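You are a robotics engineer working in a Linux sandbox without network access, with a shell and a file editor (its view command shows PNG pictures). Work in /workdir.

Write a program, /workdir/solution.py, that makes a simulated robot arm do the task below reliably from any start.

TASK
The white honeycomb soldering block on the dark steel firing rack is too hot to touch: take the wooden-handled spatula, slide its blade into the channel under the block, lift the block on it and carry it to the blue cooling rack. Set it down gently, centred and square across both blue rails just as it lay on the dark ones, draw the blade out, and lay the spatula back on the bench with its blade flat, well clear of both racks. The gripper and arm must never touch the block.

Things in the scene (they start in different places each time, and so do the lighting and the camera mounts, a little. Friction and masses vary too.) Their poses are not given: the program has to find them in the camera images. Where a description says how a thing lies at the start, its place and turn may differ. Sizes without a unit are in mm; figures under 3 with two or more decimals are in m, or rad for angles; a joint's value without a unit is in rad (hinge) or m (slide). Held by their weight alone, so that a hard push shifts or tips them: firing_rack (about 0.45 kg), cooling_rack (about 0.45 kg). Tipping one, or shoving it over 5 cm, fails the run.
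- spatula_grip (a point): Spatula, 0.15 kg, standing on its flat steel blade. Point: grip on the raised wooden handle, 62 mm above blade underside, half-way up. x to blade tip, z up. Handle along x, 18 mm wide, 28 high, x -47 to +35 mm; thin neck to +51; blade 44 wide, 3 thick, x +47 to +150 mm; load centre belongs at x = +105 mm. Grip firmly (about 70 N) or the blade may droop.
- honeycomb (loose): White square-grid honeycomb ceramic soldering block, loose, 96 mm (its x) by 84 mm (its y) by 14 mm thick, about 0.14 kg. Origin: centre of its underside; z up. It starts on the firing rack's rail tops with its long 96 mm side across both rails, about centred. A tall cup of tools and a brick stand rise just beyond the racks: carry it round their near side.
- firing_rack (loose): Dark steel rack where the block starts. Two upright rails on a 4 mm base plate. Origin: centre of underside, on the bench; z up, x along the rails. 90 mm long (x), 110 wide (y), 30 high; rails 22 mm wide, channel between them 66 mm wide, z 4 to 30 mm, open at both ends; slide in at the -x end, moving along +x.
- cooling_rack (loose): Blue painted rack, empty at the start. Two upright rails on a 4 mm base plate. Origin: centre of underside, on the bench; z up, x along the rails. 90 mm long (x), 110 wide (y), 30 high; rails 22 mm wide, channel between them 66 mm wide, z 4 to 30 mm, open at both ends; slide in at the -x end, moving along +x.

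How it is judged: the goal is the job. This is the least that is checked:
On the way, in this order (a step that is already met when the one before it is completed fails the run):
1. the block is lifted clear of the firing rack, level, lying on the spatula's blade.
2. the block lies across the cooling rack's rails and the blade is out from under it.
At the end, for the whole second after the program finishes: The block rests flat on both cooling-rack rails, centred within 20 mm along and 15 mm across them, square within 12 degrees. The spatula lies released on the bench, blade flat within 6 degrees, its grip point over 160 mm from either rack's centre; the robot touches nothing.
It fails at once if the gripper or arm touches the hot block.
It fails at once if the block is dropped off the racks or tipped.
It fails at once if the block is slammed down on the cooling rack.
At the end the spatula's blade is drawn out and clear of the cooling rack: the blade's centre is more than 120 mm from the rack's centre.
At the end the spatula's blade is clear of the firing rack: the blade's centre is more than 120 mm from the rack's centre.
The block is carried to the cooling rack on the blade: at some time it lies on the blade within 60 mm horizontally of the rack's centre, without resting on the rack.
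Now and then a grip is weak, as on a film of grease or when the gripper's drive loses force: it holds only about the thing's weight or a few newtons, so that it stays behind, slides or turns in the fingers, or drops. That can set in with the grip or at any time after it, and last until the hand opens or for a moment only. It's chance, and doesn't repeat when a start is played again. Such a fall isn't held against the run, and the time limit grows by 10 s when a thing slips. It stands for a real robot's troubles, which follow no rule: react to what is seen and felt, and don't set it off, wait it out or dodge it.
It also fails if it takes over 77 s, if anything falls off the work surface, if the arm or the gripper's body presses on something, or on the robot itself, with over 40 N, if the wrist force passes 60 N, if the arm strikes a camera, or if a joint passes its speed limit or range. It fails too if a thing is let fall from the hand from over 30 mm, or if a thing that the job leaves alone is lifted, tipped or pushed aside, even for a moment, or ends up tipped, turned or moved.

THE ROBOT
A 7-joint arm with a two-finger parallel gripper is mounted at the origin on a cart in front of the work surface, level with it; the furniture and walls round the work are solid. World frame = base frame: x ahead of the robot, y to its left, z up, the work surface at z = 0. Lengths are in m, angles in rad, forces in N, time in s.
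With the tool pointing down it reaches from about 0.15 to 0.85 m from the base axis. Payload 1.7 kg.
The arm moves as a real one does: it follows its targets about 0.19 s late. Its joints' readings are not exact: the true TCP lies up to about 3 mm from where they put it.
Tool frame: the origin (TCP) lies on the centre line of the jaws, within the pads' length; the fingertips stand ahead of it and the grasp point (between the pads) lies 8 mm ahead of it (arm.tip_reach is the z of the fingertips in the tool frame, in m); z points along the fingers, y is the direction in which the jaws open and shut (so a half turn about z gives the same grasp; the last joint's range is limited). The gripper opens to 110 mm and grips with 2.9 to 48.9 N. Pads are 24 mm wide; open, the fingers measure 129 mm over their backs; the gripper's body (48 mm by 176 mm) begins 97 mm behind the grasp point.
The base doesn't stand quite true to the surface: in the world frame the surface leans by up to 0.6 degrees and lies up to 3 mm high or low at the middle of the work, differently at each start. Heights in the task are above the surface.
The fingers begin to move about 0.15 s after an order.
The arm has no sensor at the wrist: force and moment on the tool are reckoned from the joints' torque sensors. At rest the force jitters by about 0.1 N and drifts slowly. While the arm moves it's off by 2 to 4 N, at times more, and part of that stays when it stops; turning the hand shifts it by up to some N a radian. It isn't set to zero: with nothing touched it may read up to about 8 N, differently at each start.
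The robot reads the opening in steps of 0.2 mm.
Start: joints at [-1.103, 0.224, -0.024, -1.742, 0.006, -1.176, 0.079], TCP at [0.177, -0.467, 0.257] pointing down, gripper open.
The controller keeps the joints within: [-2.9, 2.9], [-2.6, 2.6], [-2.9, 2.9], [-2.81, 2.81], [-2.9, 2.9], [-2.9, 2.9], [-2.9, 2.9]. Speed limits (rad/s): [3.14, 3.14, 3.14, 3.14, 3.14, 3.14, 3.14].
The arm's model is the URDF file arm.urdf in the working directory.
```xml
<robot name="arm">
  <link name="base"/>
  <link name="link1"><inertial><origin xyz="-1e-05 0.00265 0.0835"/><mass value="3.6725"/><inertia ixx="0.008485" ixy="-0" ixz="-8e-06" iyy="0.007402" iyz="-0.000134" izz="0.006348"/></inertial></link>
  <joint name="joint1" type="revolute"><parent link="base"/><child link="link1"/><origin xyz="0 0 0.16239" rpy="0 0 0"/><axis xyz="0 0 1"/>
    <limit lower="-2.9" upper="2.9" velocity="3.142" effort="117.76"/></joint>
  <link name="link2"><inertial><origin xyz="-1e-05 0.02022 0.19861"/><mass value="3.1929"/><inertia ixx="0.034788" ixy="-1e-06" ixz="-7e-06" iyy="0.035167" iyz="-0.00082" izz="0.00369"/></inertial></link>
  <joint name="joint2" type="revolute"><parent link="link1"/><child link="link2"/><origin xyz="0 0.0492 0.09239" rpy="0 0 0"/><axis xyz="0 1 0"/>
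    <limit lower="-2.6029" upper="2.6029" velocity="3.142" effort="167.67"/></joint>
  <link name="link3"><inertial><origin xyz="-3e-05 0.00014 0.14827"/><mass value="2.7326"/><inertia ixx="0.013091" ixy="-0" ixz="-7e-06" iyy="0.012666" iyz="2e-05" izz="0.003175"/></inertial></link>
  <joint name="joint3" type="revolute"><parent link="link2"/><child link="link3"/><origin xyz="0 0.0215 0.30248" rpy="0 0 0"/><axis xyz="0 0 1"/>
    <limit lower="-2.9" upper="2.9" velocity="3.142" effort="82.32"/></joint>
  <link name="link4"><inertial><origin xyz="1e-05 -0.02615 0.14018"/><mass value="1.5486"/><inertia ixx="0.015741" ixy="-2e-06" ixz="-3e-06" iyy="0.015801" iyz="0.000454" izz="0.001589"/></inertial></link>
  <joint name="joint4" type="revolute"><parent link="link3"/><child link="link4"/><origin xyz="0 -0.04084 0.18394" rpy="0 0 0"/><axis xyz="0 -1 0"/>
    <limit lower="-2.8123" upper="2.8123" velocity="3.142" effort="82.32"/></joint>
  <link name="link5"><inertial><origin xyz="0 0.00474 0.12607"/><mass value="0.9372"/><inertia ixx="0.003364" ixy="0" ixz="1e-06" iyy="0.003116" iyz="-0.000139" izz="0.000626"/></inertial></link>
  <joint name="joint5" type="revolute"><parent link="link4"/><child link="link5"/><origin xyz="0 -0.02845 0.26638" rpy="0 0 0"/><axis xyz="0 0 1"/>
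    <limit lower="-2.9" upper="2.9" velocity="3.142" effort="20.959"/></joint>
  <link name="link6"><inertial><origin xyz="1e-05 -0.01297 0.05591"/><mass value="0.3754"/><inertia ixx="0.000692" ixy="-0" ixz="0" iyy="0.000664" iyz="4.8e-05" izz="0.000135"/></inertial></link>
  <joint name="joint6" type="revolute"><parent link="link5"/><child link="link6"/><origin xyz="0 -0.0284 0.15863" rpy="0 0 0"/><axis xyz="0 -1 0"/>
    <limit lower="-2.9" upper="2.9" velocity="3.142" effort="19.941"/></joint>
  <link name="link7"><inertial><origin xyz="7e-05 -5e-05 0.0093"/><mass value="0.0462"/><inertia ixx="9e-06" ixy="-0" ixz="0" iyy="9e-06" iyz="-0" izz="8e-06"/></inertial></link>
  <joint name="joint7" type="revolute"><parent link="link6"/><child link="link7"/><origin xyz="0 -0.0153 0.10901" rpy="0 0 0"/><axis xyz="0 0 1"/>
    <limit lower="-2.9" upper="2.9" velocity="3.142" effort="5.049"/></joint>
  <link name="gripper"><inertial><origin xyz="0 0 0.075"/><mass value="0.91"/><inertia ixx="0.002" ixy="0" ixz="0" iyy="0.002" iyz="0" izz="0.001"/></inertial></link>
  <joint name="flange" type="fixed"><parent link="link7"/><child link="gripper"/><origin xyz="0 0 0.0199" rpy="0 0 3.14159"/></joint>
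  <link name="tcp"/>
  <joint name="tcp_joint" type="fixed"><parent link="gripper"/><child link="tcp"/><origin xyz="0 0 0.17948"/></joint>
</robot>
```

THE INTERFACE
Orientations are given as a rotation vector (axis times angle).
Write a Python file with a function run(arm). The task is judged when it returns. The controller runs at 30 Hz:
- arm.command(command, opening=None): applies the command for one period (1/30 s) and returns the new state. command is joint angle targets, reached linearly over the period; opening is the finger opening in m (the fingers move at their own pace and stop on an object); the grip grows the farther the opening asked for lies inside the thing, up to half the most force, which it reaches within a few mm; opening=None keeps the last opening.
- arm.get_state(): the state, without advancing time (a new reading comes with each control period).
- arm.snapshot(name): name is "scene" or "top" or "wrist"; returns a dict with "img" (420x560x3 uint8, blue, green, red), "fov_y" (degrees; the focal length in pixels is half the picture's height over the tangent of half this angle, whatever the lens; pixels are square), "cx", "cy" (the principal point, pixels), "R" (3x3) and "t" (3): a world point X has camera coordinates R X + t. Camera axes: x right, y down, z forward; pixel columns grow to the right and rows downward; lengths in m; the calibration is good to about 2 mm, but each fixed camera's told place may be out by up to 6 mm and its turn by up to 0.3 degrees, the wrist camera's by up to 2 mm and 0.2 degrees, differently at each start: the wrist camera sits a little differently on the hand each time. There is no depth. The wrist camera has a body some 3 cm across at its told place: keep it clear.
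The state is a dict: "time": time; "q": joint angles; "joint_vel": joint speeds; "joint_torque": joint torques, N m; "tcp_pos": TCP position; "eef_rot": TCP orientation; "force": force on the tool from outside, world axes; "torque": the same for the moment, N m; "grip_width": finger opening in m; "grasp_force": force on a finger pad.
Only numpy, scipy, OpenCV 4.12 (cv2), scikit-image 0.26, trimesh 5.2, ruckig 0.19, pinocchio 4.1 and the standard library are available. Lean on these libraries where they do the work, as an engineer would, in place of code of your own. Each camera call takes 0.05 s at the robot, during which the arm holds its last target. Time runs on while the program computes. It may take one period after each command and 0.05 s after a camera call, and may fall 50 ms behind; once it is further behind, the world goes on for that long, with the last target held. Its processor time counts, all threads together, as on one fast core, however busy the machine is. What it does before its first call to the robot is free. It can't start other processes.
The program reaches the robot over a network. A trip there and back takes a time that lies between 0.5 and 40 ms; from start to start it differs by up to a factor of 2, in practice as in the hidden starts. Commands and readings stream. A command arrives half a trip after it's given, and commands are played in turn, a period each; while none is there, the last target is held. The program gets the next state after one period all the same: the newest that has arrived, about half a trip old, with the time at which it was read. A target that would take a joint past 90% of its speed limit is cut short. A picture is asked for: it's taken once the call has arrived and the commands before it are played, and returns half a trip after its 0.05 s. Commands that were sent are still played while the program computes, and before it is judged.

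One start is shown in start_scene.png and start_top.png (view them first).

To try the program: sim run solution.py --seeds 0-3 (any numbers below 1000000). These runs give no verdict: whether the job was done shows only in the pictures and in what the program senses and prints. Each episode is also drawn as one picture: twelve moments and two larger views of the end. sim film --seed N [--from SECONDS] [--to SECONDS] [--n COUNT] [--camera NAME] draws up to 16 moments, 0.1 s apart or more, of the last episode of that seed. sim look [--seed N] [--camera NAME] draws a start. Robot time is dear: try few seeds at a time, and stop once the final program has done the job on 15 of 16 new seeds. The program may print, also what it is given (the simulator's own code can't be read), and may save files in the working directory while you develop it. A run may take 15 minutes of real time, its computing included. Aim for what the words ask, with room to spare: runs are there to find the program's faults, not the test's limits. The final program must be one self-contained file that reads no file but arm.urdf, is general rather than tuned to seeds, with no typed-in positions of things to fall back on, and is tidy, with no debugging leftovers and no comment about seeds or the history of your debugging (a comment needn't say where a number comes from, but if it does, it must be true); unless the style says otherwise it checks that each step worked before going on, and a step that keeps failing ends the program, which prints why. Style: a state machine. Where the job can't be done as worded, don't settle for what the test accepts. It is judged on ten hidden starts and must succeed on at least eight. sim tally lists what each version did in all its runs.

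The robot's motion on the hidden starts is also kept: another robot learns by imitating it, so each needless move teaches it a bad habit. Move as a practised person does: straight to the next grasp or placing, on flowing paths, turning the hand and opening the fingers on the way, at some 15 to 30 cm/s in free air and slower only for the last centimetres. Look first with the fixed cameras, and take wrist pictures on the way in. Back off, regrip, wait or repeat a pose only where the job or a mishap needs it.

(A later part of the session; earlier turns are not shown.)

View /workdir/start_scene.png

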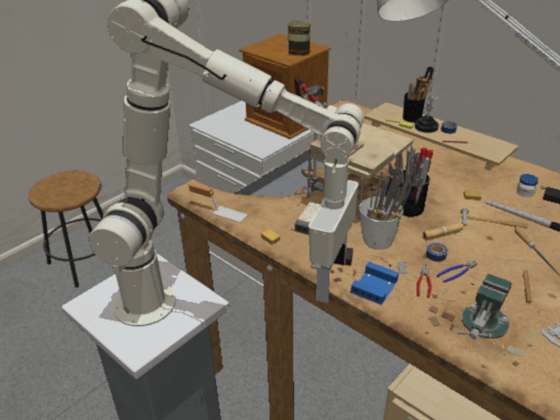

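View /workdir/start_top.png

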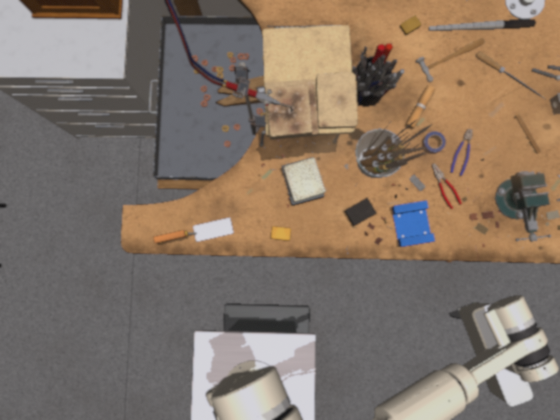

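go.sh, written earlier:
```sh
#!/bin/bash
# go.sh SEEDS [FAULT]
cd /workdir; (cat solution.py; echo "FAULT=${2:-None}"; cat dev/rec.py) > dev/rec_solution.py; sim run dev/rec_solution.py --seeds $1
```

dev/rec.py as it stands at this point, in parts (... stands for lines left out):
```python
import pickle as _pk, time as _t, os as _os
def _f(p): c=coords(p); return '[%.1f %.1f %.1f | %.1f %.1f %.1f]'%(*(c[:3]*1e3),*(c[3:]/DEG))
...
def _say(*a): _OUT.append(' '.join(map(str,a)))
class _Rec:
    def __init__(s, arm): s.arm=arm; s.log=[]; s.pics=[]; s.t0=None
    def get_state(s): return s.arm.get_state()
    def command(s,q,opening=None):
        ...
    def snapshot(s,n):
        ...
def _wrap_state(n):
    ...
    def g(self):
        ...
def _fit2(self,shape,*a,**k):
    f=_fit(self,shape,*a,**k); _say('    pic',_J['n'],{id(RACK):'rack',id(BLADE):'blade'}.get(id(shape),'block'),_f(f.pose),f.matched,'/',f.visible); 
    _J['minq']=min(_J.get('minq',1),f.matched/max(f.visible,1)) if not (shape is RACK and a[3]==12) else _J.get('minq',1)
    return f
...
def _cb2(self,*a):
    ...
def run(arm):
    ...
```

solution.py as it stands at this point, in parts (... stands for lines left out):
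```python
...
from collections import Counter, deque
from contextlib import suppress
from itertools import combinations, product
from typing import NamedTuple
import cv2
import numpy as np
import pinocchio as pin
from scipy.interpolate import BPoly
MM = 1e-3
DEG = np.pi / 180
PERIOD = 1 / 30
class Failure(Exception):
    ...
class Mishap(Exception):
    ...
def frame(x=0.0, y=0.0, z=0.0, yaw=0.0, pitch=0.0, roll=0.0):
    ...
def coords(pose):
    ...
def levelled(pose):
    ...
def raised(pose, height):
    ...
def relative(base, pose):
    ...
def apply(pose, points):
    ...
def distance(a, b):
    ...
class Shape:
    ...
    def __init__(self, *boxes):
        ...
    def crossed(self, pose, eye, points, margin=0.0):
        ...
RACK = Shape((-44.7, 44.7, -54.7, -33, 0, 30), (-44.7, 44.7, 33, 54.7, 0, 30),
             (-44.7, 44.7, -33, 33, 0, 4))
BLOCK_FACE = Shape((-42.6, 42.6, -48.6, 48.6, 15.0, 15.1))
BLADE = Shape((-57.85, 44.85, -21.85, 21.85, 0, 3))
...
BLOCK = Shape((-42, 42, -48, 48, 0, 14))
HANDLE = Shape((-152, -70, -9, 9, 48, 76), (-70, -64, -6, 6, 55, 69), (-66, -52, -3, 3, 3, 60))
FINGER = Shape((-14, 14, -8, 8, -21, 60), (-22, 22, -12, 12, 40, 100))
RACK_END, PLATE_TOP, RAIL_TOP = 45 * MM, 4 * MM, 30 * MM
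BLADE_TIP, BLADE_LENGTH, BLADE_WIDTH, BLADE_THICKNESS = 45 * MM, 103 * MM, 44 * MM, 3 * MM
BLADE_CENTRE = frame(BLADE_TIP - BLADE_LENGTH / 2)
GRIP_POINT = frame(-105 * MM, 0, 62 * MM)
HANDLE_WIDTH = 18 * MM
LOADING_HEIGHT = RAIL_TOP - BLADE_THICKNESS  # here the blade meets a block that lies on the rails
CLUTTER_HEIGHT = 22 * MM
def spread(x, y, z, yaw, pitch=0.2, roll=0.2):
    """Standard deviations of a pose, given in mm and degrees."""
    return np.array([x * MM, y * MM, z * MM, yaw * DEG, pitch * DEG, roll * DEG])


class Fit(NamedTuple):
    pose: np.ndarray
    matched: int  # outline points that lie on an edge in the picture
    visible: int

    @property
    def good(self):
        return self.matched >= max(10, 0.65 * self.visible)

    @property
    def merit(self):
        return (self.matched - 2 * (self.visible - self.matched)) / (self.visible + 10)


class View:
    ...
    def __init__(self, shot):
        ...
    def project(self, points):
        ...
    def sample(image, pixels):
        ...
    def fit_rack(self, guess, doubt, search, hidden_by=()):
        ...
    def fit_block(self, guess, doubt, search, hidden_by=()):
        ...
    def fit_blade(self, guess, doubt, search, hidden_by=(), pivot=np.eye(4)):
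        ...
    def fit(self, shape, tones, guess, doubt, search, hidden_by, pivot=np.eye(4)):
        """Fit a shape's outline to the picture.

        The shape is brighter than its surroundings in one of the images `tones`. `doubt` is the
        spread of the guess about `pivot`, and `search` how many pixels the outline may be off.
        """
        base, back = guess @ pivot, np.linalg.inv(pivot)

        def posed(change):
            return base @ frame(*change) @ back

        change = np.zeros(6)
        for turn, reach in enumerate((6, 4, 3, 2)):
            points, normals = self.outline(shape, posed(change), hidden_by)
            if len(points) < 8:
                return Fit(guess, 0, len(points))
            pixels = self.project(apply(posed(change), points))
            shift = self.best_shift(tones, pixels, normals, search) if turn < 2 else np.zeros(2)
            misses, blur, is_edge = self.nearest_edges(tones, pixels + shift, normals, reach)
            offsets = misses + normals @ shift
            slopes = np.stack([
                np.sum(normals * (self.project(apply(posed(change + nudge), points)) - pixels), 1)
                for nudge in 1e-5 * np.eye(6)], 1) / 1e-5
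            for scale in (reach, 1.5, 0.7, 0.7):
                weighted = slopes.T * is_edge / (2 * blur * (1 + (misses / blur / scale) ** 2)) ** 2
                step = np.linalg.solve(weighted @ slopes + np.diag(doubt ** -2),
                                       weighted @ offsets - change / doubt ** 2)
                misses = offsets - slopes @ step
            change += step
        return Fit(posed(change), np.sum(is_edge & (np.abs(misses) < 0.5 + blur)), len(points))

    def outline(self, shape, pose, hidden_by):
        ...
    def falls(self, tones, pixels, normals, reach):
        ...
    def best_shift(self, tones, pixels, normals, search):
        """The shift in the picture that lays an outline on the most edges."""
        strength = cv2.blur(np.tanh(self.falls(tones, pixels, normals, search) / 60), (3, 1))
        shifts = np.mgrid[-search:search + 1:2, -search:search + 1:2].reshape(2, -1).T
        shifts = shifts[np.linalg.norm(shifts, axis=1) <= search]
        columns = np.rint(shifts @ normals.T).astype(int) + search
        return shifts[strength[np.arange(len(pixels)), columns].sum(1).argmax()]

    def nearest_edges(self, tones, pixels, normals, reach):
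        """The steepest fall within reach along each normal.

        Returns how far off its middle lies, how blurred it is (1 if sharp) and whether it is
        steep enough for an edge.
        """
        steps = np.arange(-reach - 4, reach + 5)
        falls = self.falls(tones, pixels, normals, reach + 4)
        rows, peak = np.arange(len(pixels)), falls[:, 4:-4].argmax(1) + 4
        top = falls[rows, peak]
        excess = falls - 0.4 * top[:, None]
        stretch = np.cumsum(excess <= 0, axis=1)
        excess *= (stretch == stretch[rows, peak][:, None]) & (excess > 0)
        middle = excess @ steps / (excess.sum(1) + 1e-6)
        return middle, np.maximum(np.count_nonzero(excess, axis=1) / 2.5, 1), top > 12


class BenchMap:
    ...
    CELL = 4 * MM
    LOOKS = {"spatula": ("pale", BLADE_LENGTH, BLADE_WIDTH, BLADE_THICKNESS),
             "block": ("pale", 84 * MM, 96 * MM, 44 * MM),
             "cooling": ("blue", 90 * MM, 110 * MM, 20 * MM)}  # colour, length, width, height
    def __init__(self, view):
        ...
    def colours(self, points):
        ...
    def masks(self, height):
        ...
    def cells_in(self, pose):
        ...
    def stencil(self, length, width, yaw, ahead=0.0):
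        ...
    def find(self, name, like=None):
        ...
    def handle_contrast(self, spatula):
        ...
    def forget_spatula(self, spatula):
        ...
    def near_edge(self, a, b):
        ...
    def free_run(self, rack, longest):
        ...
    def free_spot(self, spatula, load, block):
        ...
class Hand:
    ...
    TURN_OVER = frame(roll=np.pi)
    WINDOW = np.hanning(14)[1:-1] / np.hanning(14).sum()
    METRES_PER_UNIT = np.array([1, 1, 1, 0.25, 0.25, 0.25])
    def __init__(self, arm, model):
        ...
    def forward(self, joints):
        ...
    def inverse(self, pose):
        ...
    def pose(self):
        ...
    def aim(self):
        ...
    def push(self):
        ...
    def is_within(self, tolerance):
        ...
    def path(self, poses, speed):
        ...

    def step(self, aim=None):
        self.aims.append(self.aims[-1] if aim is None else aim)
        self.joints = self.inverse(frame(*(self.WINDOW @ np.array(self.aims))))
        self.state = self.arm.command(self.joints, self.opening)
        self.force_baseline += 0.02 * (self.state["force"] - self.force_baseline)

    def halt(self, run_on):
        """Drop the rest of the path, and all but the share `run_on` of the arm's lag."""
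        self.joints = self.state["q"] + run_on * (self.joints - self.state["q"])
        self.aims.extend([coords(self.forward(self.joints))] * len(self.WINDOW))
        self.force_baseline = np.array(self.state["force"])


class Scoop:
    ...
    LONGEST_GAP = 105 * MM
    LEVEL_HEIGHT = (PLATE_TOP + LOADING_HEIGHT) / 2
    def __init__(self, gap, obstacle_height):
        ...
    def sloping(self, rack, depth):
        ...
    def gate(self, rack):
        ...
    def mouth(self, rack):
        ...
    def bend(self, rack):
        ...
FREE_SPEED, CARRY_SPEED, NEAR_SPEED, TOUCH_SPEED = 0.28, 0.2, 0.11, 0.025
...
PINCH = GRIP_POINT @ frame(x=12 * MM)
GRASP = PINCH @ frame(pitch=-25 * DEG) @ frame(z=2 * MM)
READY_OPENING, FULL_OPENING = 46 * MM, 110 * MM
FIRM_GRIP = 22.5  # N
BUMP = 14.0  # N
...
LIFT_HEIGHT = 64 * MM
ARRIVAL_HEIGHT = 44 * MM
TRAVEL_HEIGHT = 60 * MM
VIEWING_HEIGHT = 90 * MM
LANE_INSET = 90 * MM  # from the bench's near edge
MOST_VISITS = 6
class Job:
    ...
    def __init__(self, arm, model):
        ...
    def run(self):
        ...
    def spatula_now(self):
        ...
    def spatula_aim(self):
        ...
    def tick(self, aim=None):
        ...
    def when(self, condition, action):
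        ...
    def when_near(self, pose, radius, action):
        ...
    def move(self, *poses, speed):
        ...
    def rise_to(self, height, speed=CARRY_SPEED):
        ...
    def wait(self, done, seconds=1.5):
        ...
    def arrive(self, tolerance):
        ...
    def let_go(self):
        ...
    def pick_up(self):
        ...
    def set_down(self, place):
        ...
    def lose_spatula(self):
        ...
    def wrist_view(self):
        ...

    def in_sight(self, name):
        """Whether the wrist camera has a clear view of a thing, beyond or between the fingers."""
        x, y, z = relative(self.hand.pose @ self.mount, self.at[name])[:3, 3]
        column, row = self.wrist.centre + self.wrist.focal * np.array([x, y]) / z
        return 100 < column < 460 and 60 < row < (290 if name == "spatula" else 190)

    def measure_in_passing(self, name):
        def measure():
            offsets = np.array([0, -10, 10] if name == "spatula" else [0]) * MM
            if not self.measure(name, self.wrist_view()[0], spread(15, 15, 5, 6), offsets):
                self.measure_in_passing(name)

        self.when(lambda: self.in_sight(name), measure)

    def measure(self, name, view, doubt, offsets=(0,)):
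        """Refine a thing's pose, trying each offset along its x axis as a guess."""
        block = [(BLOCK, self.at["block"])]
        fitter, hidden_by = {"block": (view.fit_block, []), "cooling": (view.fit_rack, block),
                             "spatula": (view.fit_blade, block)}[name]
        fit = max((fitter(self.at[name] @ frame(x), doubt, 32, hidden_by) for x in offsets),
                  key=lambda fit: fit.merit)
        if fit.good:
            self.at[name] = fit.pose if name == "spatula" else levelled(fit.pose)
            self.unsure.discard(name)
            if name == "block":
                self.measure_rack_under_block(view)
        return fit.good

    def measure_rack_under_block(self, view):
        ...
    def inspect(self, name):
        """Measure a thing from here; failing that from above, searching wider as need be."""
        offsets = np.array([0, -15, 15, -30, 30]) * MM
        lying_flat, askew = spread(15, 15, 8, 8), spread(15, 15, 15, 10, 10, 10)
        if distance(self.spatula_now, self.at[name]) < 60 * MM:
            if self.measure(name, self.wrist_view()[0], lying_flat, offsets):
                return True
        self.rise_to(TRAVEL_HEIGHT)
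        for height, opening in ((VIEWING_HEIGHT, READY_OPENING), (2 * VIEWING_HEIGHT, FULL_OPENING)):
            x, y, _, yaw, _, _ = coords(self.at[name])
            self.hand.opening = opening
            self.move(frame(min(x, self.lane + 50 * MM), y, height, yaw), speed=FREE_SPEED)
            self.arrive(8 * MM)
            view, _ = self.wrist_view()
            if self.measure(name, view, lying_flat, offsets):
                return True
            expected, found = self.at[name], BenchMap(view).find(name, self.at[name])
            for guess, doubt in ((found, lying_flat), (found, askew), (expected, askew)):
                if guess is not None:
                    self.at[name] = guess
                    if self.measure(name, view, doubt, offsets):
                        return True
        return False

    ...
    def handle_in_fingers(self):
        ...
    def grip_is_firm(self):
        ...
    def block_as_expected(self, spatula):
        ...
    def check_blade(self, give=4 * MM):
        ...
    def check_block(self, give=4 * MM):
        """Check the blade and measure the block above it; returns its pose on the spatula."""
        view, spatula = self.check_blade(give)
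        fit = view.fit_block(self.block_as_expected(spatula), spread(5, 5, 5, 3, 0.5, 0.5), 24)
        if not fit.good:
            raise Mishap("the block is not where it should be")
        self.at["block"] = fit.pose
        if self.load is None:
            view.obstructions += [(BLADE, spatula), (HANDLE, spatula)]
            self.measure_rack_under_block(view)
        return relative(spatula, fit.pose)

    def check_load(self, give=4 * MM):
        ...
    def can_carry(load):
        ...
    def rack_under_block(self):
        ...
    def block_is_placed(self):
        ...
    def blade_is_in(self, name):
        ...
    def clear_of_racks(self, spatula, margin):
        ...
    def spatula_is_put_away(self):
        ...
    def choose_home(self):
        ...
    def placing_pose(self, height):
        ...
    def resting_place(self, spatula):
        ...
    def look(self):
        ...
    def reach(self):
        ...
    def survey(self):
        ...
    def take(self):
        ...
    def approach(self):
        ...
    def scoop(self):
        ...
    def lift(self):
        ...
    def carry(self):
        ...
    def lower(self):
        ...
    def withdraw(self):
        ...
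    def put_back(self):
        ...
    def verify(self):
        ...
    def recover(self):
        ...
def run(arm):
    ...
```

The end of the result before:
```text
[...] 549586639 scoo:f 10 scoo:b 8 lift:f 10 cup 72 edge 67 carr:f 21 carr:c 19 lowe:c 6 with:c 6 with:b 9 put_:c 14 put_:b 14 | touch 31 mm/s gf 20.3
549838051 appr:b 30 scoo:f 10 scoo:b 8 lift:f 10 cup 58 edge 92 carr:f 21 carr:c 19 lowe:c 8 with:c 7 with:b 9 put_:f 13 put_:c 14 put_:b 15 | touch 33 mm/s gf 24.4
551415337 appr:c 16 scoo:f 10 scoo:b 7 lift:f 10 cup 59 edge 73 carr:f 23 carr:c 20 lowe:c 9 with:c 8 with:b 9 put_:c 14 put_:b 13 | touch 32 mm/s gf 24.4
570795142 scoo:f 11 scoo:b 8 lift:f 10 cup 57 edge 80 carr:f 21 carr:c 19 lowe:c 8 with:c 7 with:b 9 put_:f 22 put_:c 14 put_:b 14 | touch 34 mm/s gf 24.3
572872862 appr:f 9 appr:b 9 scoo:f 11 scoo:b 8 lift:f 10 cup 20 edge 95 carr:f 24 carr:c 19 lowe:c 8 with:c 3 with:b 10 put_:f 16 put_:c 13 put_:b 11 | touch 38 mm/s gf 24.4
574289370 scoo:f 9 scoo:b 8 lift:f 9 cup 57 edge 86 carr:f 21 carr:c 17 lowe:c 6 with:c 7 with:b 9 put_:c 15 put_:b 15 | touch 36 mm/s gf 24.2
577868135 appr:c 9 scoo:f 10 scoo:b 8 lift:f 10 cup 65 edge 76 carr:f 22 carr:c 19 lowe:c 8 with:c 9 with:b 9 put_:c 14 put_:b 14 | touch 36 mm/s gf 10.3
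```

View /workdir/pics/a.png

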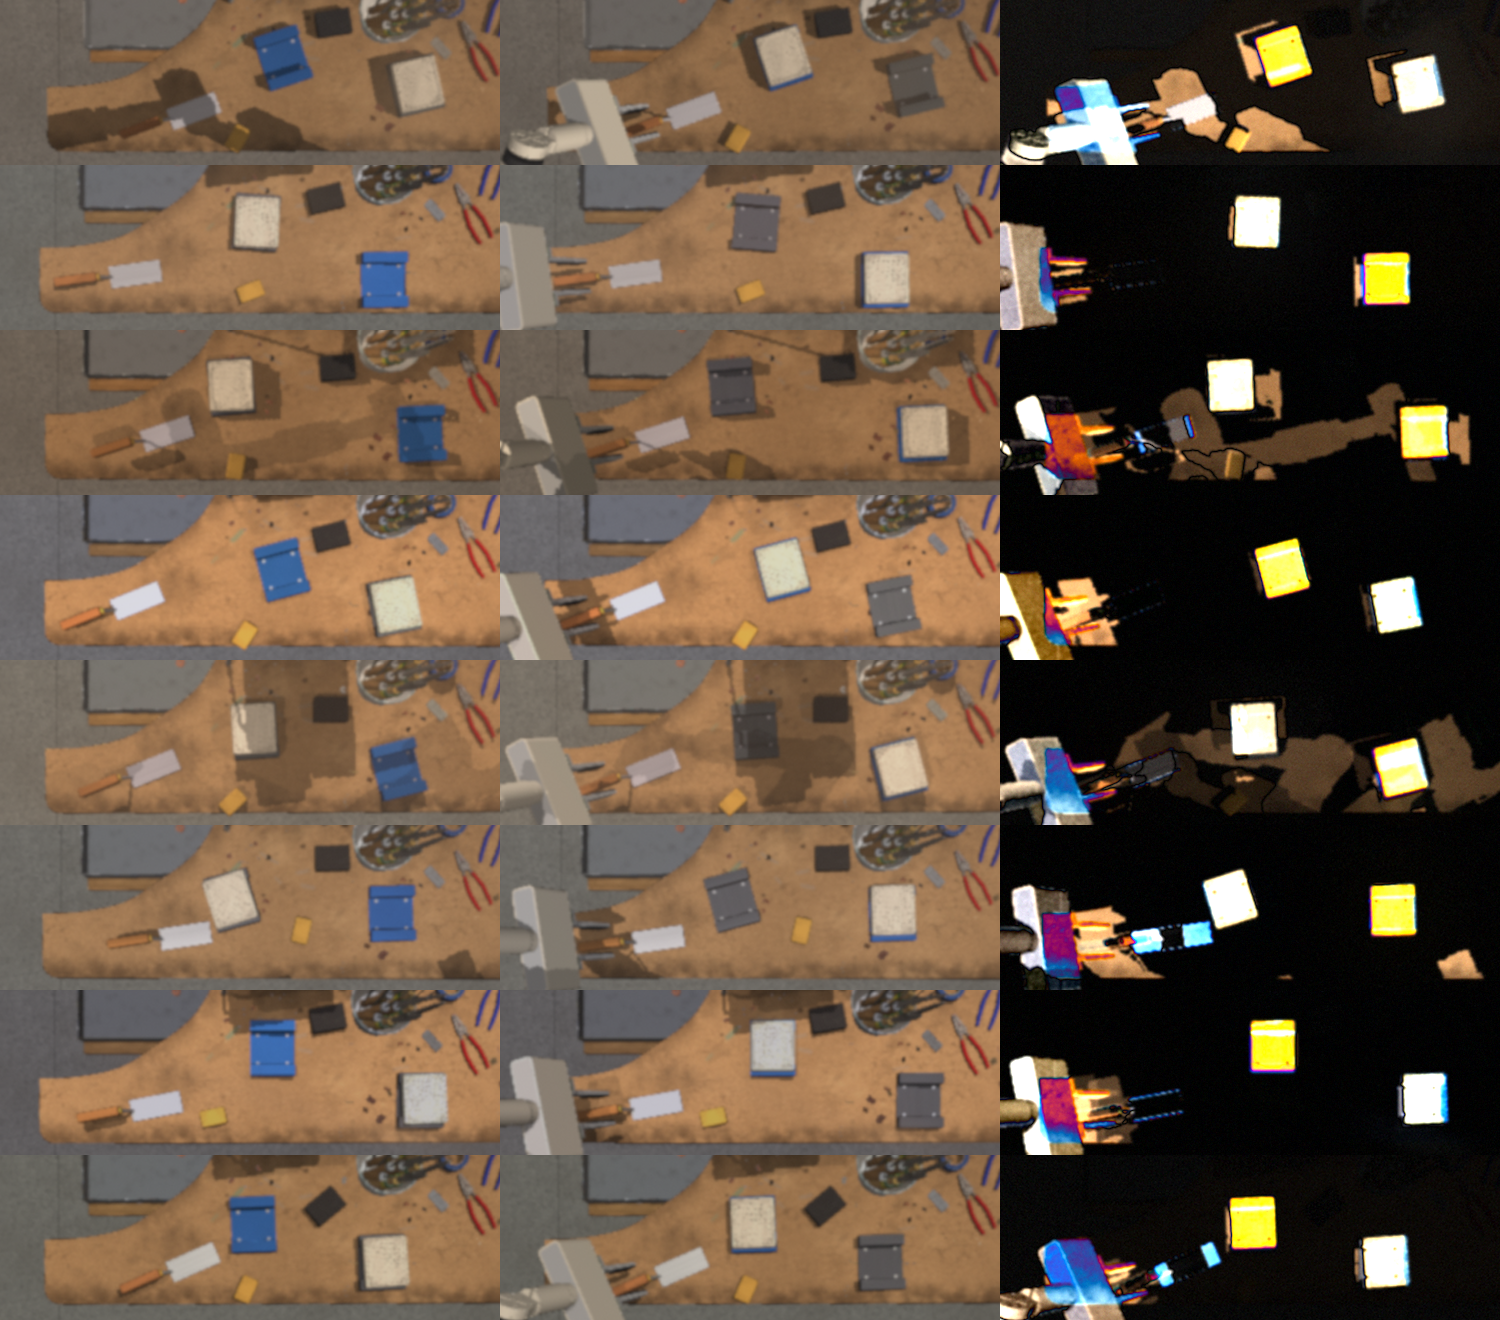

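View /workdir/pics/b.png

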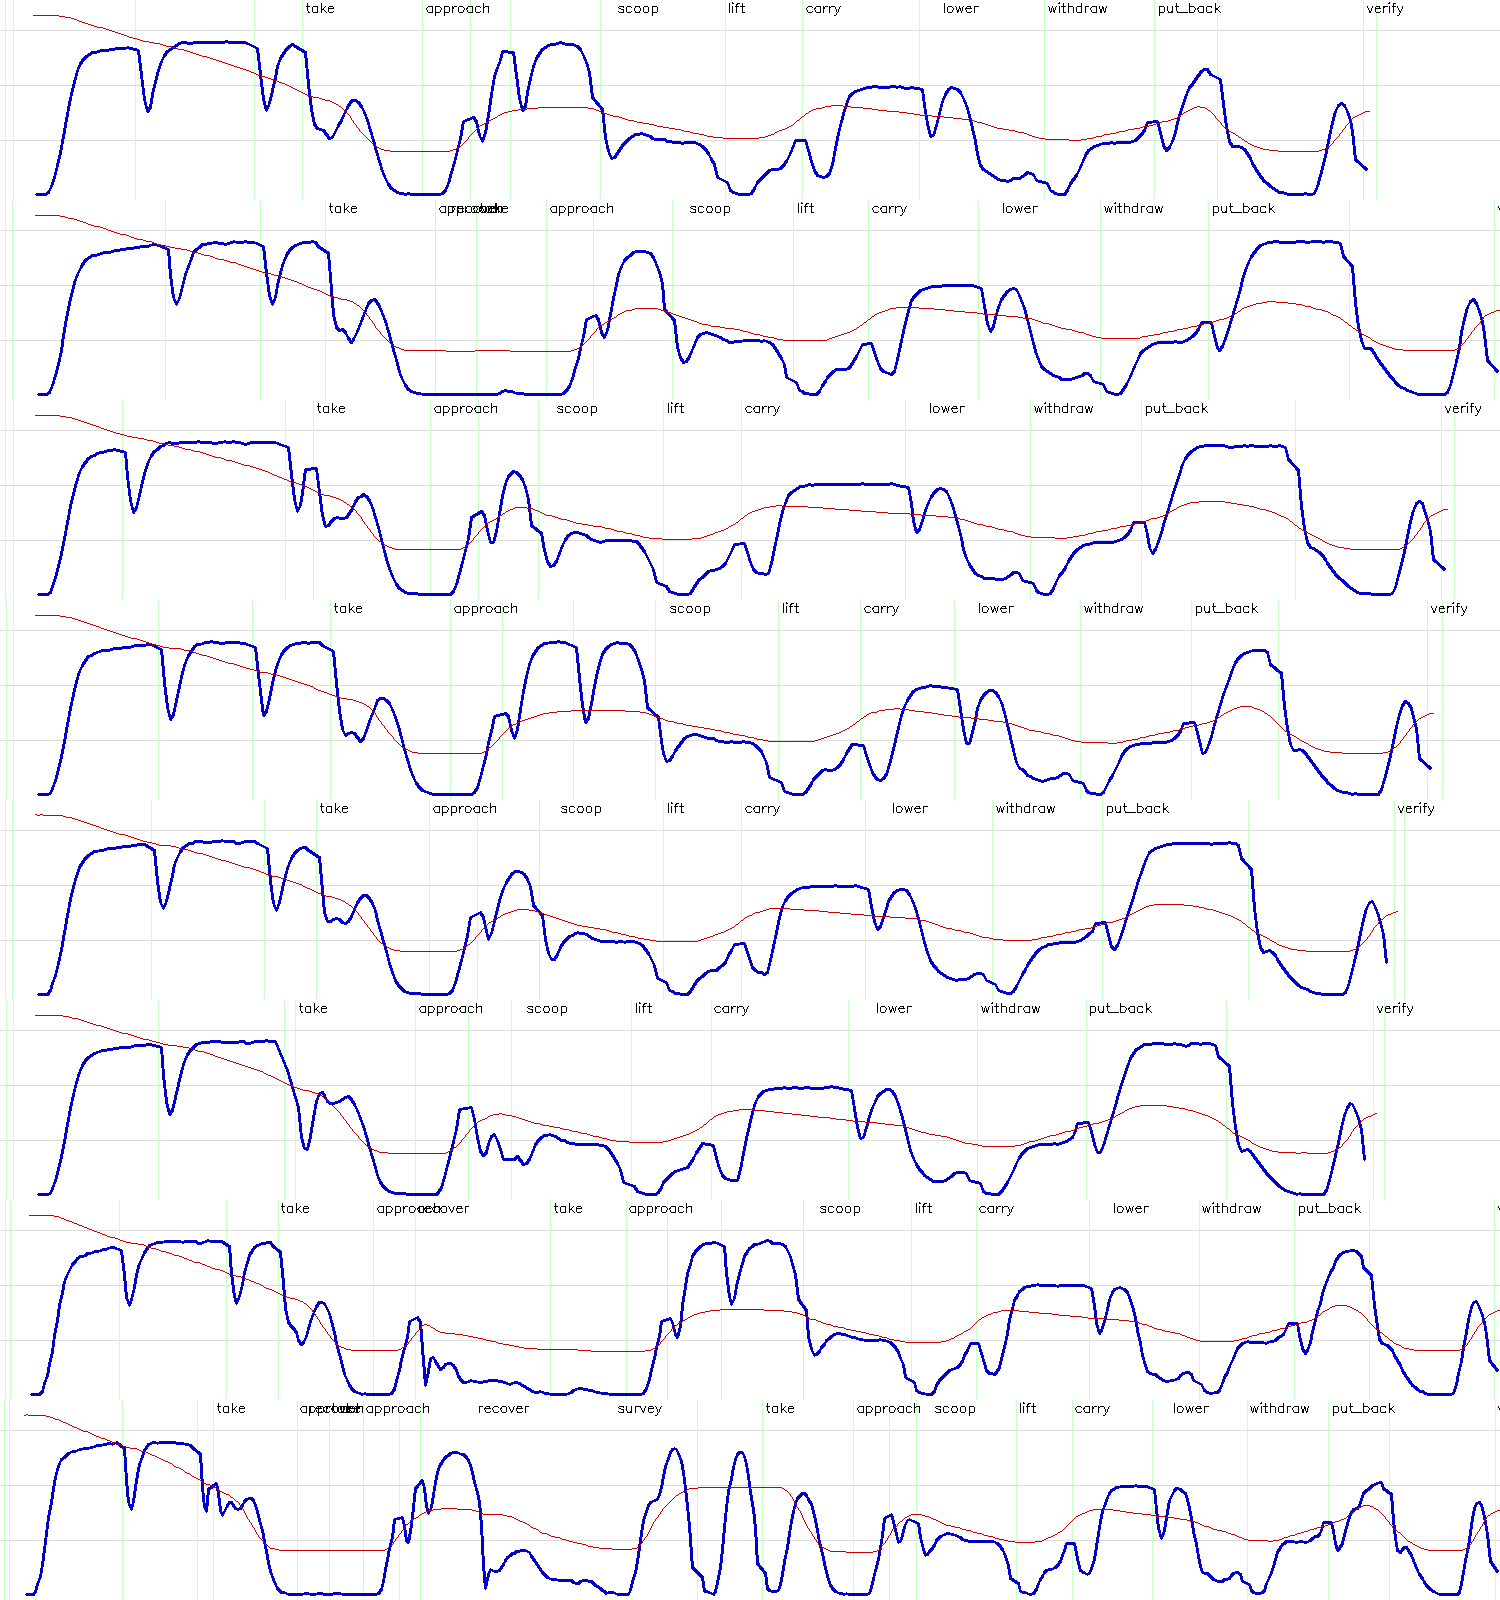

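```bash
cd /workdir; head -34 data/r_572872862.txt; cat > dev/t10.py <<'E'
import sys; sys.path[:0]=['.','dev']
from solution import *
import pickle,glob,os,lib
np.set_printoptions(precision=1,suppress=True,linewidth=200)
for fn in sorted(glob.glob('data/r_*.txt'),key=os.path.getmtime)[-14:]:
    log,p=pickle.load(open(fn[:-3]+'pkl','rb'))
    tk=[s for s in log if s['state']=='take'][0]; at=tk['at']; L=[s for s in log if s['state']=='lift']; W=[s for s in log if s['state']=='withdraw']
    if not(L and W): continue
    mount=relative(lib.fk(log[0]['q'])@Hand.TURN_OVER,View(p[0]).pose)
    ref={'block':L[0]['at']['block'],'cooling':W[0]['at']['cooling']}; o=[]
    for c in p[2:]:
        if c['time']>tk['time']+.05: break
        v=View(c); H=v.pose@np.linalg.inv(mount); v.obstructions=[(FINGER,H@frame(y=y)) for y in(-.061,.061)]
        k=[i for i,s in enumerate(log) if s['time']<c['time']-.02][-1]; vel=(log[k]['tcp_pos']-log[k-2]['tcp_pos'])/(log[k]['time']-log[k-2]['time'])
        for n,sh,t in(('block',BLOCK_FACE,[cv2.morphologyEx(v.white,cv2.MORPH_CLOSE,np.ones((3,3)))]),('cooling',RACK,[v.coolness])):
            u=v.project(at[n][:3,3])
            if not(90<u[0]<470 and 55<u[1]<200): continue
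            pts,nm=v.outline(sh,at[n],[]); m,b,e=v.nearest_edges(t,v.project(apply(at[n],pts)),nm,2)
            o.append('%s err %s v %s blur %.1f'%(n[:4],(at[n]-ref[n])[:3,3]*1e3,vel[:2]*100,np.percentile(b,75)*2.5))
    print(fn[7:16],' | '.join(o))
E
python3 dev/t10.py; python3 - <<'E'
import pickle,cv2,numpy as np
_,p=pickle.load(open('data/r_572872862.pkl','rb'))
ims=[cv2.resize(c['img'],None,fx=1.6,fy=1.6,interpolation=cv2.INTER_CUBIC) for c in (p[2],p[3],p[7],p[10])]
cv2.imwrite('pics/a.png',np.vstack([np.hstack(ims[i:i+2]) for i in (0,2)]))
E
```

View /workdir/pics/a.png

```text
0.00 look
0.00 reach
    pic 2 rack [487.2 -333.2 -11.6 | -88.4 -0.0 -0.0] 170 / 188
    pic 3 block [503.9 -3.6 24.8 | -72.2 -0.0 -0.0] 117 / 132
    pic 3 rack [506.5 -12.0 -5.2 | -74.4 -0.0 -0.0] 77 / 86
    pic 3 rack [506.5 -12.4 -5.2 | -74.4 -0.0 -0.0] 80 / 88
    pic 4 blade [437.0 76.3 -5.0 | -81.4 0.0 -0.0] 96 / 108
    pic 4 blade [437.0 76.3 -5.0 | -81.4 0.0 -0.0] 96 / 112
    pic 4 blade [437.0 76.3 -5.1 | -81.4 0.0 -0.0] 96 / 108
3.26 survey
3.26 take
    pic 5 blade [437.3 74.6 -5.8 | -81.8 0.2 0.1] 100 / 100
4.62 approach
    pic 6 blade [436.7 74.6 14.5 | -81.6 0.4 -0.2] 99 / 99
    pic 7 blade [467.4 106.2 37.0 | -75.4 7.9 0.0] 99 / 99
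5.93 scoop
    pic 8 blade [503.2 -1.4 10.0 | -74.4 0.3 -0.1] 18 / 18
    pic 8 block [504.9 -10.4 23.8 | -72.1 0.0 0.0] 101 / 101
    pic 8 rack [505.9 -14.2 -6.2 | -74.5 0.0 0.0] 108 / 108
    pic 8 rack [505.9 -14.2 -6.2 | -74.5 0.0 -0.0] 107 / 107
      rel [9.1 -0.8 13.8 | 2.3 -0.3 0.1] drift [1.8 -0.2 -1.9 | -0.5 0.3 0.0]
7.07 lift
    pic 9 blade [503.8 -4.2 37.0 | -74.5 0.2 -0.0] 19 / 19
    pic 9 block [505.0 -10.5 39.7 | -72.1 -0.0 -0.0] 141 / 142
      rel [6.3 -0.6 2.7 | 2.4 -0.2 -0.0] drift [1.7 -0.2 -2.2 | -0.4 0.5 0.0]
7.96 carry
    pic 10 blade [450.9 -212.7 41.5 | -85.1 0.1 -0.0] 18 / 18
    pic 10 block [450.9 -219.3 44.5 | -82.7 -0.3 -0.0] 142 / 142
      rel [6.5 -0.5 3.0 | 2.4 -0.4 0.0] drift [1.6 -0.1 -2.5 | -0.4 0.6 0.0]
9.88 lower
    pic 11 blade [487.9 -326.9 6.7 | -90.8 -0.2 -0.0] 20 / 20
    pic 11 block [486.2 -332.8 24.4 | -88.3 -0.4 0.0] 101 / 101
    pic 11 rack [481.4 -335.8 -5.6 | -88.4 0.0 0.0] 76 / 76
    pic 11 rack [481.5 -335.8 -5.6 | -88.4 0.0 0.0] 76 / 76
209686148 cool err [ 1.6  0.3 -0.1] v [16.3 21.1] blur 2.5 | bloc err [ 0.5  0.5 -0.3] v [-0.1 27.7] blur 3.0
235273595 bloc err [0.6 0.7 0.5] v [15.9 22. ] blur 3.0 | cool err [ 0.2  0.7 -0.1] v [-0.8 27.4] blur 3.0 | cool err [ 0.2  0.7 -0.1] v [-2.8 21.4] blur 2.5
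307406742 bloc err [1.1 0.3 1.5] v [15.2 22. ] blur 3.0 | cool err [ 0.3  0.7 -0.3] v [ 1.8 27.5] blur 3.0
332972082 bloc err [1.1 0.4 0.7] v [16.4 21.4] blur 3.0 | cool err [ 0.2  0.5 -0.2] v [-1.7 27.1] blur 3.0
358046276 bloc err [ 1.3 -0.2  0.7] v [18.2 19.3] blur 3.0 | cool err [ 0.7  0.1 -0.4] v [ 0.1 27.7] blur 3.0
390621432 cool err [ 2.1  1.5 -2. ] v [14.  22.9] blur 5.0 | bloc err [0.  4.7 0.1] v [ 2.4 27.1] blur 6.5 | bloc err [0.  4.7 0.1] v [ 1.5 26.9] blur 8.0
548644945 bloc err [1.  0.  0.7] v [19.5 17.8] blur 3.0 | cool err [0.3 0.7 0.2] v [-0.6 27.4] blur 3.0
549586639 cool err [0.5 0.4 0.2] v [14.3 23.1] blur 3.0 | bloc err [ 0.2 -0.2 -0.6] v [ 2.8 27.3] blur 3.0
549838051 cool err [ 1.6 -0.6  0.1] v [19.1 17.6] blur 3.0 | bloc err [-0.   0.9  0.2] v [-0.6 27.2] blur 5.0 | bloc err [-0.   0.9  0.2] v [-3.3 17.9] blur 3.0
551415337 bloc err [0.9 0.2 0.1] v [14.6 22.7] blur 3.0 | cool err [ 0.1  0.5 -0.3] v [ 3.2 27.2] blur 3.0
570795142 cool err [1.1 0.3 0.6] v [15.  22.7] blur 3.0 | bloc err [0.2 0.4 0.1] v [ 1.1 27.5] blur 3.0
572872862 cool err [ 5.8  2.6 -6. ] v [15.  22.6] blur 6.0 | bloc err [-1.   6.8  1. ] v [-1.7 27.2] blur 4.0 | bloc err [-1.   6.8  1. ] v [-2.7 26.9] blur 5.0
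574289370 bloc err [1.2 0.3 0.9] v [17.6 19.8] blur 3.0 | cool err [ 0.7  0.5 -0.4] v [ 0.5 27.6] blur 3.0
577868135 bloc err [0.7 0.1 0.2] v [14.4 23.4] blur 3.0 | cool err [ 0.1 -0.1 -0.3] v [-0.6 26.6] blur 3.0 | cool err [ 0.1 -0.1 -0.3] v [-2.4 14.6] blur 3.0
```

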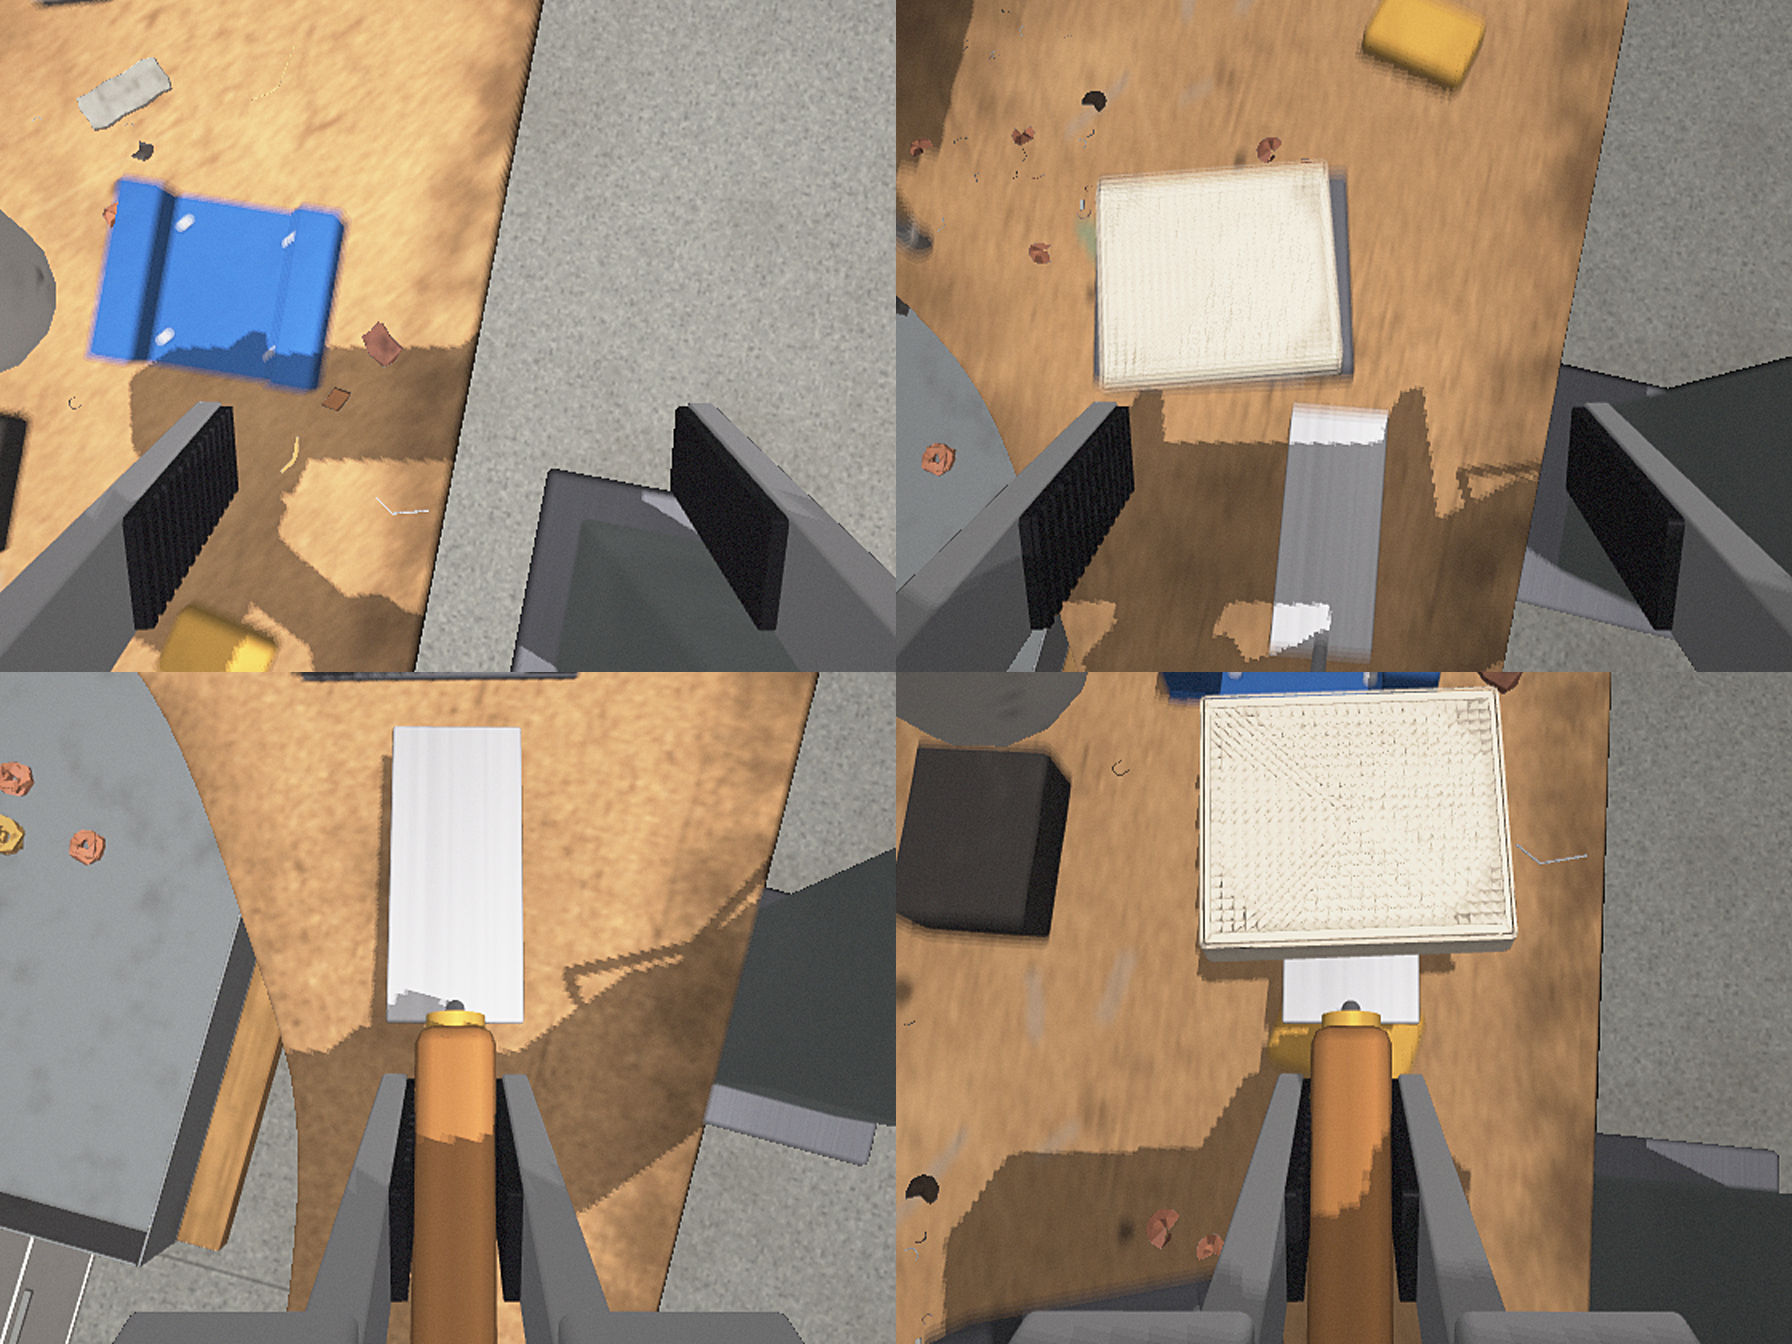

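```bash
cd /workdir; cat > dev/t11.py <<'E'
import sys; sys.path[:0]=['.','dev']
from solution import *
import pickle,glob,os,lib
seen=set(); out=[]
for fn in sorted(glob.glob('data/r_*.txt'),key=os.path.getmtime)[2:]:
    log,p=pickle.load(open(fn[:-3]+'pkl','rb'))
    tk=[s for s in log if s['state']=='take'][0]; at=tk['at']; key=tuple(np.round(p[1]['t'],4))
    if key in seen and '390621432' not in fn: continue
    seen.add(key)
    mount=relative(lib.fk(log[0]['q'])@Hand.TURN_OVER,View(p[0]).pose); o=[]
    for c in p[2:]:
        if c['time']>tk['time']-.1: break
        for B in (0,4,7):
            img=np.uint8(np.mean([cv2.warpAffine(c['img'],np.float32([[1,0,-.3*d],[0,1,d]]),(560,420),borderMode=cv2.BORDER_REPLICATE) for d in np.linspace(-B/2,B/2,4)],0)) if B else c['img']
            v=View(dict(c,img=img))
            for n,sh,t in(('block',BLOCK_FACE,[cv2.morphologyEx(v.white,cv2.MORPH_CLOSE,np.ones((3,3)))]),('cooling',RACK,[v.coolness])):
                u=v.project(at[n][:3,3])
                if not(90<u[0]<470 and 150<u[1]<200): continue
                pts,nm=v.outline(sh,at[n],[]); f=v.falls(t,v.project(apply(at[n],pts)),nm,7); top=f.max(1)
                w=np.maximum(f-.15*top[:,None],0).sum(1)/top
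                o.append(('| '+n[:4] if B==0 else '')+' %.1f'%np.percentile(w,70))
    print(fn[7:16],''.join(o))
E
python3 dev/t11.py
```

```text
527910864 | bloc 1.9 3.3 4.9| cool 1.6 3.7 6.3
528160869 | cool 1.6 3.6 6.1| bloc 1.8 3.8 5.7
528652279 | bloc 1.8 3.3 5.0| cool 1.6 3.6 5.9
533189175 | cool 1.9 3.8 6.2| bloc 3.0 4.5 6.3
543565609 | bloc 1.7 3.6 5.1
545755327 | bloc 1.7 3.2 5.0| cool 1.6 3.6 6.1
669923674 | bloc 3.1 3.5 5.8| cool 2.4 3.9 6.1
711503175 | cool 1.6 3.8 6.3
209686148 | cool 1.6 3.3 5.4| bloc 1.8 3.5 5.3
235273595 | bloc 1.8 3.4 4.9| cool 1.6 3.4 6.0
390621432 | cool 3.2 4.5 6.9| bloc 4.3 5.9 6.3
548644945 | bloc 2.2 3.6 5.5| cool 1.6 3.6 5.7
549586639 | cool 1.5 3.6 6.2| bloc 1.9 3.5 5.4
549838051 | cool 1.6 3.7 6.0| bloc 2.7 3.6 5.6
551415337 | bloc 1.8 3.3 5.3| cool 1.6 3.4 5.7
570795142 | cool 1.6 3.5 5.6| bloc 1.9 3.6 5.1
572872862 | cool 3.1 4.9 6.9| bloc 3.5 4.6 6.0
574289370 | bloc 1.6 3.2 4.8| cool 1.6 3.6 6.1
577868135 | bloc 1.8 3.3 5.1| cool 1.6 3.6 5.8
```

```bash
cd /workdir; python3 - <<'E'
s=open('solution.py').read()
def rep(a,b,n=1):
    global s
    assert s.count(a)==n,(s.count(a),a)
    s=s.replace(a,b)
def between(a,b,new):
    global s
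    i=s.index(a); j=s.index(b,i); s=s[:i]+new+s[j:]
rep('''    visible: int

''','''    visible: int
    edge_width: float = 0.0  # in pixels

''')
rep('''    @property
    def merit(self):''','''    @property
    def sharp(self):
        return self.edge_width < 2.8

    @property
    def merit(self):''')
rep('''        return Fit(posed(change), np.sum(is_edge & (np.abs(misses) < 0.5 + blur)), len(points))
''','''        matched = np.sum(is_edge & (np.abs(misses) < 0.5 + blur))
        return Fit(posed(change), matched, len(points), self.edge_width(tones[0], pixels, normals))
''')
rep('''    def nearest_edges(''','''    def edge_width(self, tone, pixels, normals):
        """Over how many pixels the broader edges of an outline are spread."""
        falls = self.falls([tone], pixels, normals, 7)
        shares = falls / np.maximum(falls.max(1, keepdims=True), 1)
        return np.percentile(np.maximum(shares - 0.15, 0).sum(1), 70)

    def nearest_edges(''')
rep('''    def halt(self''','''    def dwell(self, seconds):
        """Hold the arm still for a moment without giving up the path."""
        for _ in range(round(seconds / PERIOD)):
            self.state = self.arm.command(self.joints, self.opening)

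    def halt(self''')
between("    def measure_in_passing(","    def measure(self",'''    def measure_in_passing(self, name):
        """Measure a thing as it comes into sight, pausing only if the motion spoils the picture."""
        offsets = np.array([0, -10, 10] if name == "spatula" else [0]) * MM

        def attempt():
            return self.measure(name, self.wrist_view()[0], spread(15, 15, 5, 6), offsets)

        def action():
            fit = attempt()
            if not (fit.good and fit.sharp):
                self.hand.dwell(0.2)
                attempt()

        self.when(lambda: self.in_sight(name), action)

''')
rep('''                self.measure_rack_under_block(view)
        return fit.good
''','''                self.measure_rack_under_block(view)
        return fit
''')
rep("lying_flat, offsets):","lying_flat, offsets).good:",2)
rep("view, doubt, offsets):\n                        return","view, doubt, offsets).good:\n                        return")
open('solution.py','w').write(s)
r=open('dev/rec.py').read()
r=r.replace("f.matched,'/',f.visible)","f.matched,'/',f.visible,'w%.1f'%f.edge_width)")
open('dev/rec.py','w').write(r)
E
t(){ echo "=== $*"; dev/go.sh $1 "$2" | grep -v -e printed -e '1 run' -e drawn ; sed -n '/reach/,/take/p' $(ls -tr data/r_*.txt | tail -1) | awk '!s[$2$3]++' | grep pic; }; t 26 None; t 11 '("carry",0.6,99,0.01789,1)'; t 22 '("carry",0.05,99,0.01789)'; t 10 '("scoop",-0.0,99,0.01789,1)'
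```

```text
=== 26 None
seed 26: ran (17.75 s, 0.19 s of it while the program computed)
  peaks (forces smoothed over 0.04 s; joint_speed as a share of its limit): {'wrist_N': 4.63, 'joint_speed': 0.38}
    Done: the block is -0.8 mm along, +1.8 mm across and -0.1 degrees off the cooling rack's centre; the blade lies 169 mm from the nearer rack.
    data/r_699383468 minq 0.86 {'firing': 'd8 p9.1 m16.1', 'cooling': 'd8 p9.1 m16.1'}
    on firing [-3.8 0.0 29.9 | 2.4 -0.0 0.1] load [-0.0 0.2 2.8 | 2.5 -0.2 -0.0] on cooling [-0.8 1.8 29.9 | -0.1 -0.1 0.0]
    pic 2 rack [487.2 -333.2 -11.6 | -88.4 -0.0 -0.0] 171 / 188 w3.1
    pic 3 rack [482.6 -335.1 -5.5 | -88.5 -0.0 -0.0] 194 / 196 w1.6
    pic 4 block [503.8 -3.7 25.1 | -72.2 -0.0 -0.0] 113 / 132 w3.6
    pic 4 rack [506.6 -12.3 -5.0 | -74.3 -0.0 -0.0] 81 / 87 w2.2
    pic 5 block [505.2 -9.9 23.2 | -72.1 0.0 0.0] 142 / 142 w2.5
    pic 5 rack [505.9 -13.7 -6.7 | -74.6 0.0 0.0] 118 / 118 w1.6
    pic 6 blade [437.0 75.7 -5.2 | -81.3 0.0 -0.0] 105 / 108 w1.5
=== 11 ("carry",0.6,99,0.01789,1)
seed 11: ran (25.99 s, 0.28 s of it while the program computed)
  peaks (forces smoothed over 0.04 s; joint_speed as a share of its limit): {'wrist_N': 5.84, 'joint_speed': 0.44}
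    5.7 s, approach: the grip gave way
       FAULT at 11.38
    11.9 s, carry: the spatula has shifted in the fingers
    Done: the block is -0.3 mm along, -4.5 mm across and +2.2 degrees off the cooling rack's centre; the blade lies 249 mm from the nearer rack.
    data/r_732376162 minq 0.21 {'firing': 'd8 p9.1 m16.1', 'cooling': 'd8 p9.1 m16.1'}
    on firing [0.7 -1.1 29.9 | 0.7 0.0 0.0] load [24.3 -9.1 2.0 | 5.1 0.0 0.0] on cooling [-0.3 -4.5 30.0 | 2.2 -0.0 0.1]
    pic 2 rack [452.4 -316.4 -7.8 | -89.2 0.0 0.0] 172 / 180 w3.0
    pic 3 rack [450.4 -317.9 -6.8 | -89.3 -0.0 0.0] 188 / 188 w1.6
    pic 4 block [537.6 -86.4 22.7 | -98.6 0.0 -0.0] 124 / 135 w3.6
    pic 4 rack [538.6 -88.2 -7.3 | -99.3 -0.0 -0.0] 88 / 92 w3.6
    pic 5 block [536.8 -91.5 22.3 | -98.9 0.0 0.0] 142 / 142 w2.7
    pic 5 rack [538.1 -91.0 -7.7 | -99.5 0.0 -0.0] 102 / 102 w1.6
    pic 6 blade [452.4 136.3 -6.7 | -74.7 -0.0 -0.0] 99 / 107 w1.7
=== 22 ("carry",0.05,99,0.01789)
seed 22: ran (22.67 s, 0.25 s of it while the program computed)
  peaks (forces smoothed over 0.04 s; joint_speed as a share of its limit): {'wrist_N': 3.95, 'joint_speed': 0.4}
       FAULT at 9.78
    10.1 s, carry: the grip gave way
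    Done: the block is -0.0 mm along, +3.4 mm across and -0.1 degrees off the cooling rack's centre; the blade lies 299 mm from the nearer rack.
    data/r_756539335 minq 0.00 {'firing': 'd8 p9.1 m16.1', 'cooling': 'd8 p9.1 m16.1'}
    on firing [-8.9 7.6 30.0 | 0.4 -0.1 -0.1] load [0.2 8.0 2.8 | 0.4 -0.0 -0.0] on cooling [-0.0 3.4 30.0 | -0.1 -0.0 -0.2]
    pic 2 block [432.5 -332.6 25.3 | -78.9 -0.0 -0.0] 141 / 141 w1.8
    pic 2 rack [431.2 -332.3 -4.7 | -78.5 0.0 -0.0] 99 / 99 w1.5
    pic 3 rack [501.9 -109.1 -5.8 | -74.9 0.0 0.0] 187 / 190 w1.6
    pic 4 blade [442.1 177.0 -5.3 | -67.8 0.0 -0.0] 106 / 106 w1.5
=== 10 ("scoop",-0.0,99,0.01789,1)
seed 10: ran (22.06 s, 0.23 s of it while the program computed)
  peaks (forces smoothed over 0.04 s; joint_speed as a share of its limit): {'wrist_N': 3.61, 'joint_speed': 0.39}
       FAULT at 7.79
    9.5 s, lift: the spatula has shifted in the fingers
    Done: the block is -0.5 mm along, +0.4 mm across and -0.0 degrees off the cooling rack's centre; the blade lies 241 mm from the nearer rack.
    data/r_782407041 minq 0.00 {'firing': 'd45 p9.1 m19.1', 'cooling': 'd8 p9.1 m16.1'}
    on firing [-1.2 1.3 29.9 | 1.4 0.2 -0.1] load [0.2 1.6 1.7 | 1.5 0.2 -0.1] on cooling [-0.5 0.4 30.0 | -0.0 0.4 -0.2]
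    pic 2 block [504.5 -405.7 25.8 | -77.1 -0.0 -0.0] 142 / 142 w1.9
    pic 2 rack [503.6 -406.5 -4.2 | -78.1 0.0 -0.0] 91 / 91 w1.6
    pic 3 rack [499.9 -108.9 -3.7 | -86.6 0.0 0.0] 191 / 191 w1.6
    pic 4 blade [431.6 116.0 -1.9 | -77.0 0.0 0.0] 108 / 108 w1.6
```

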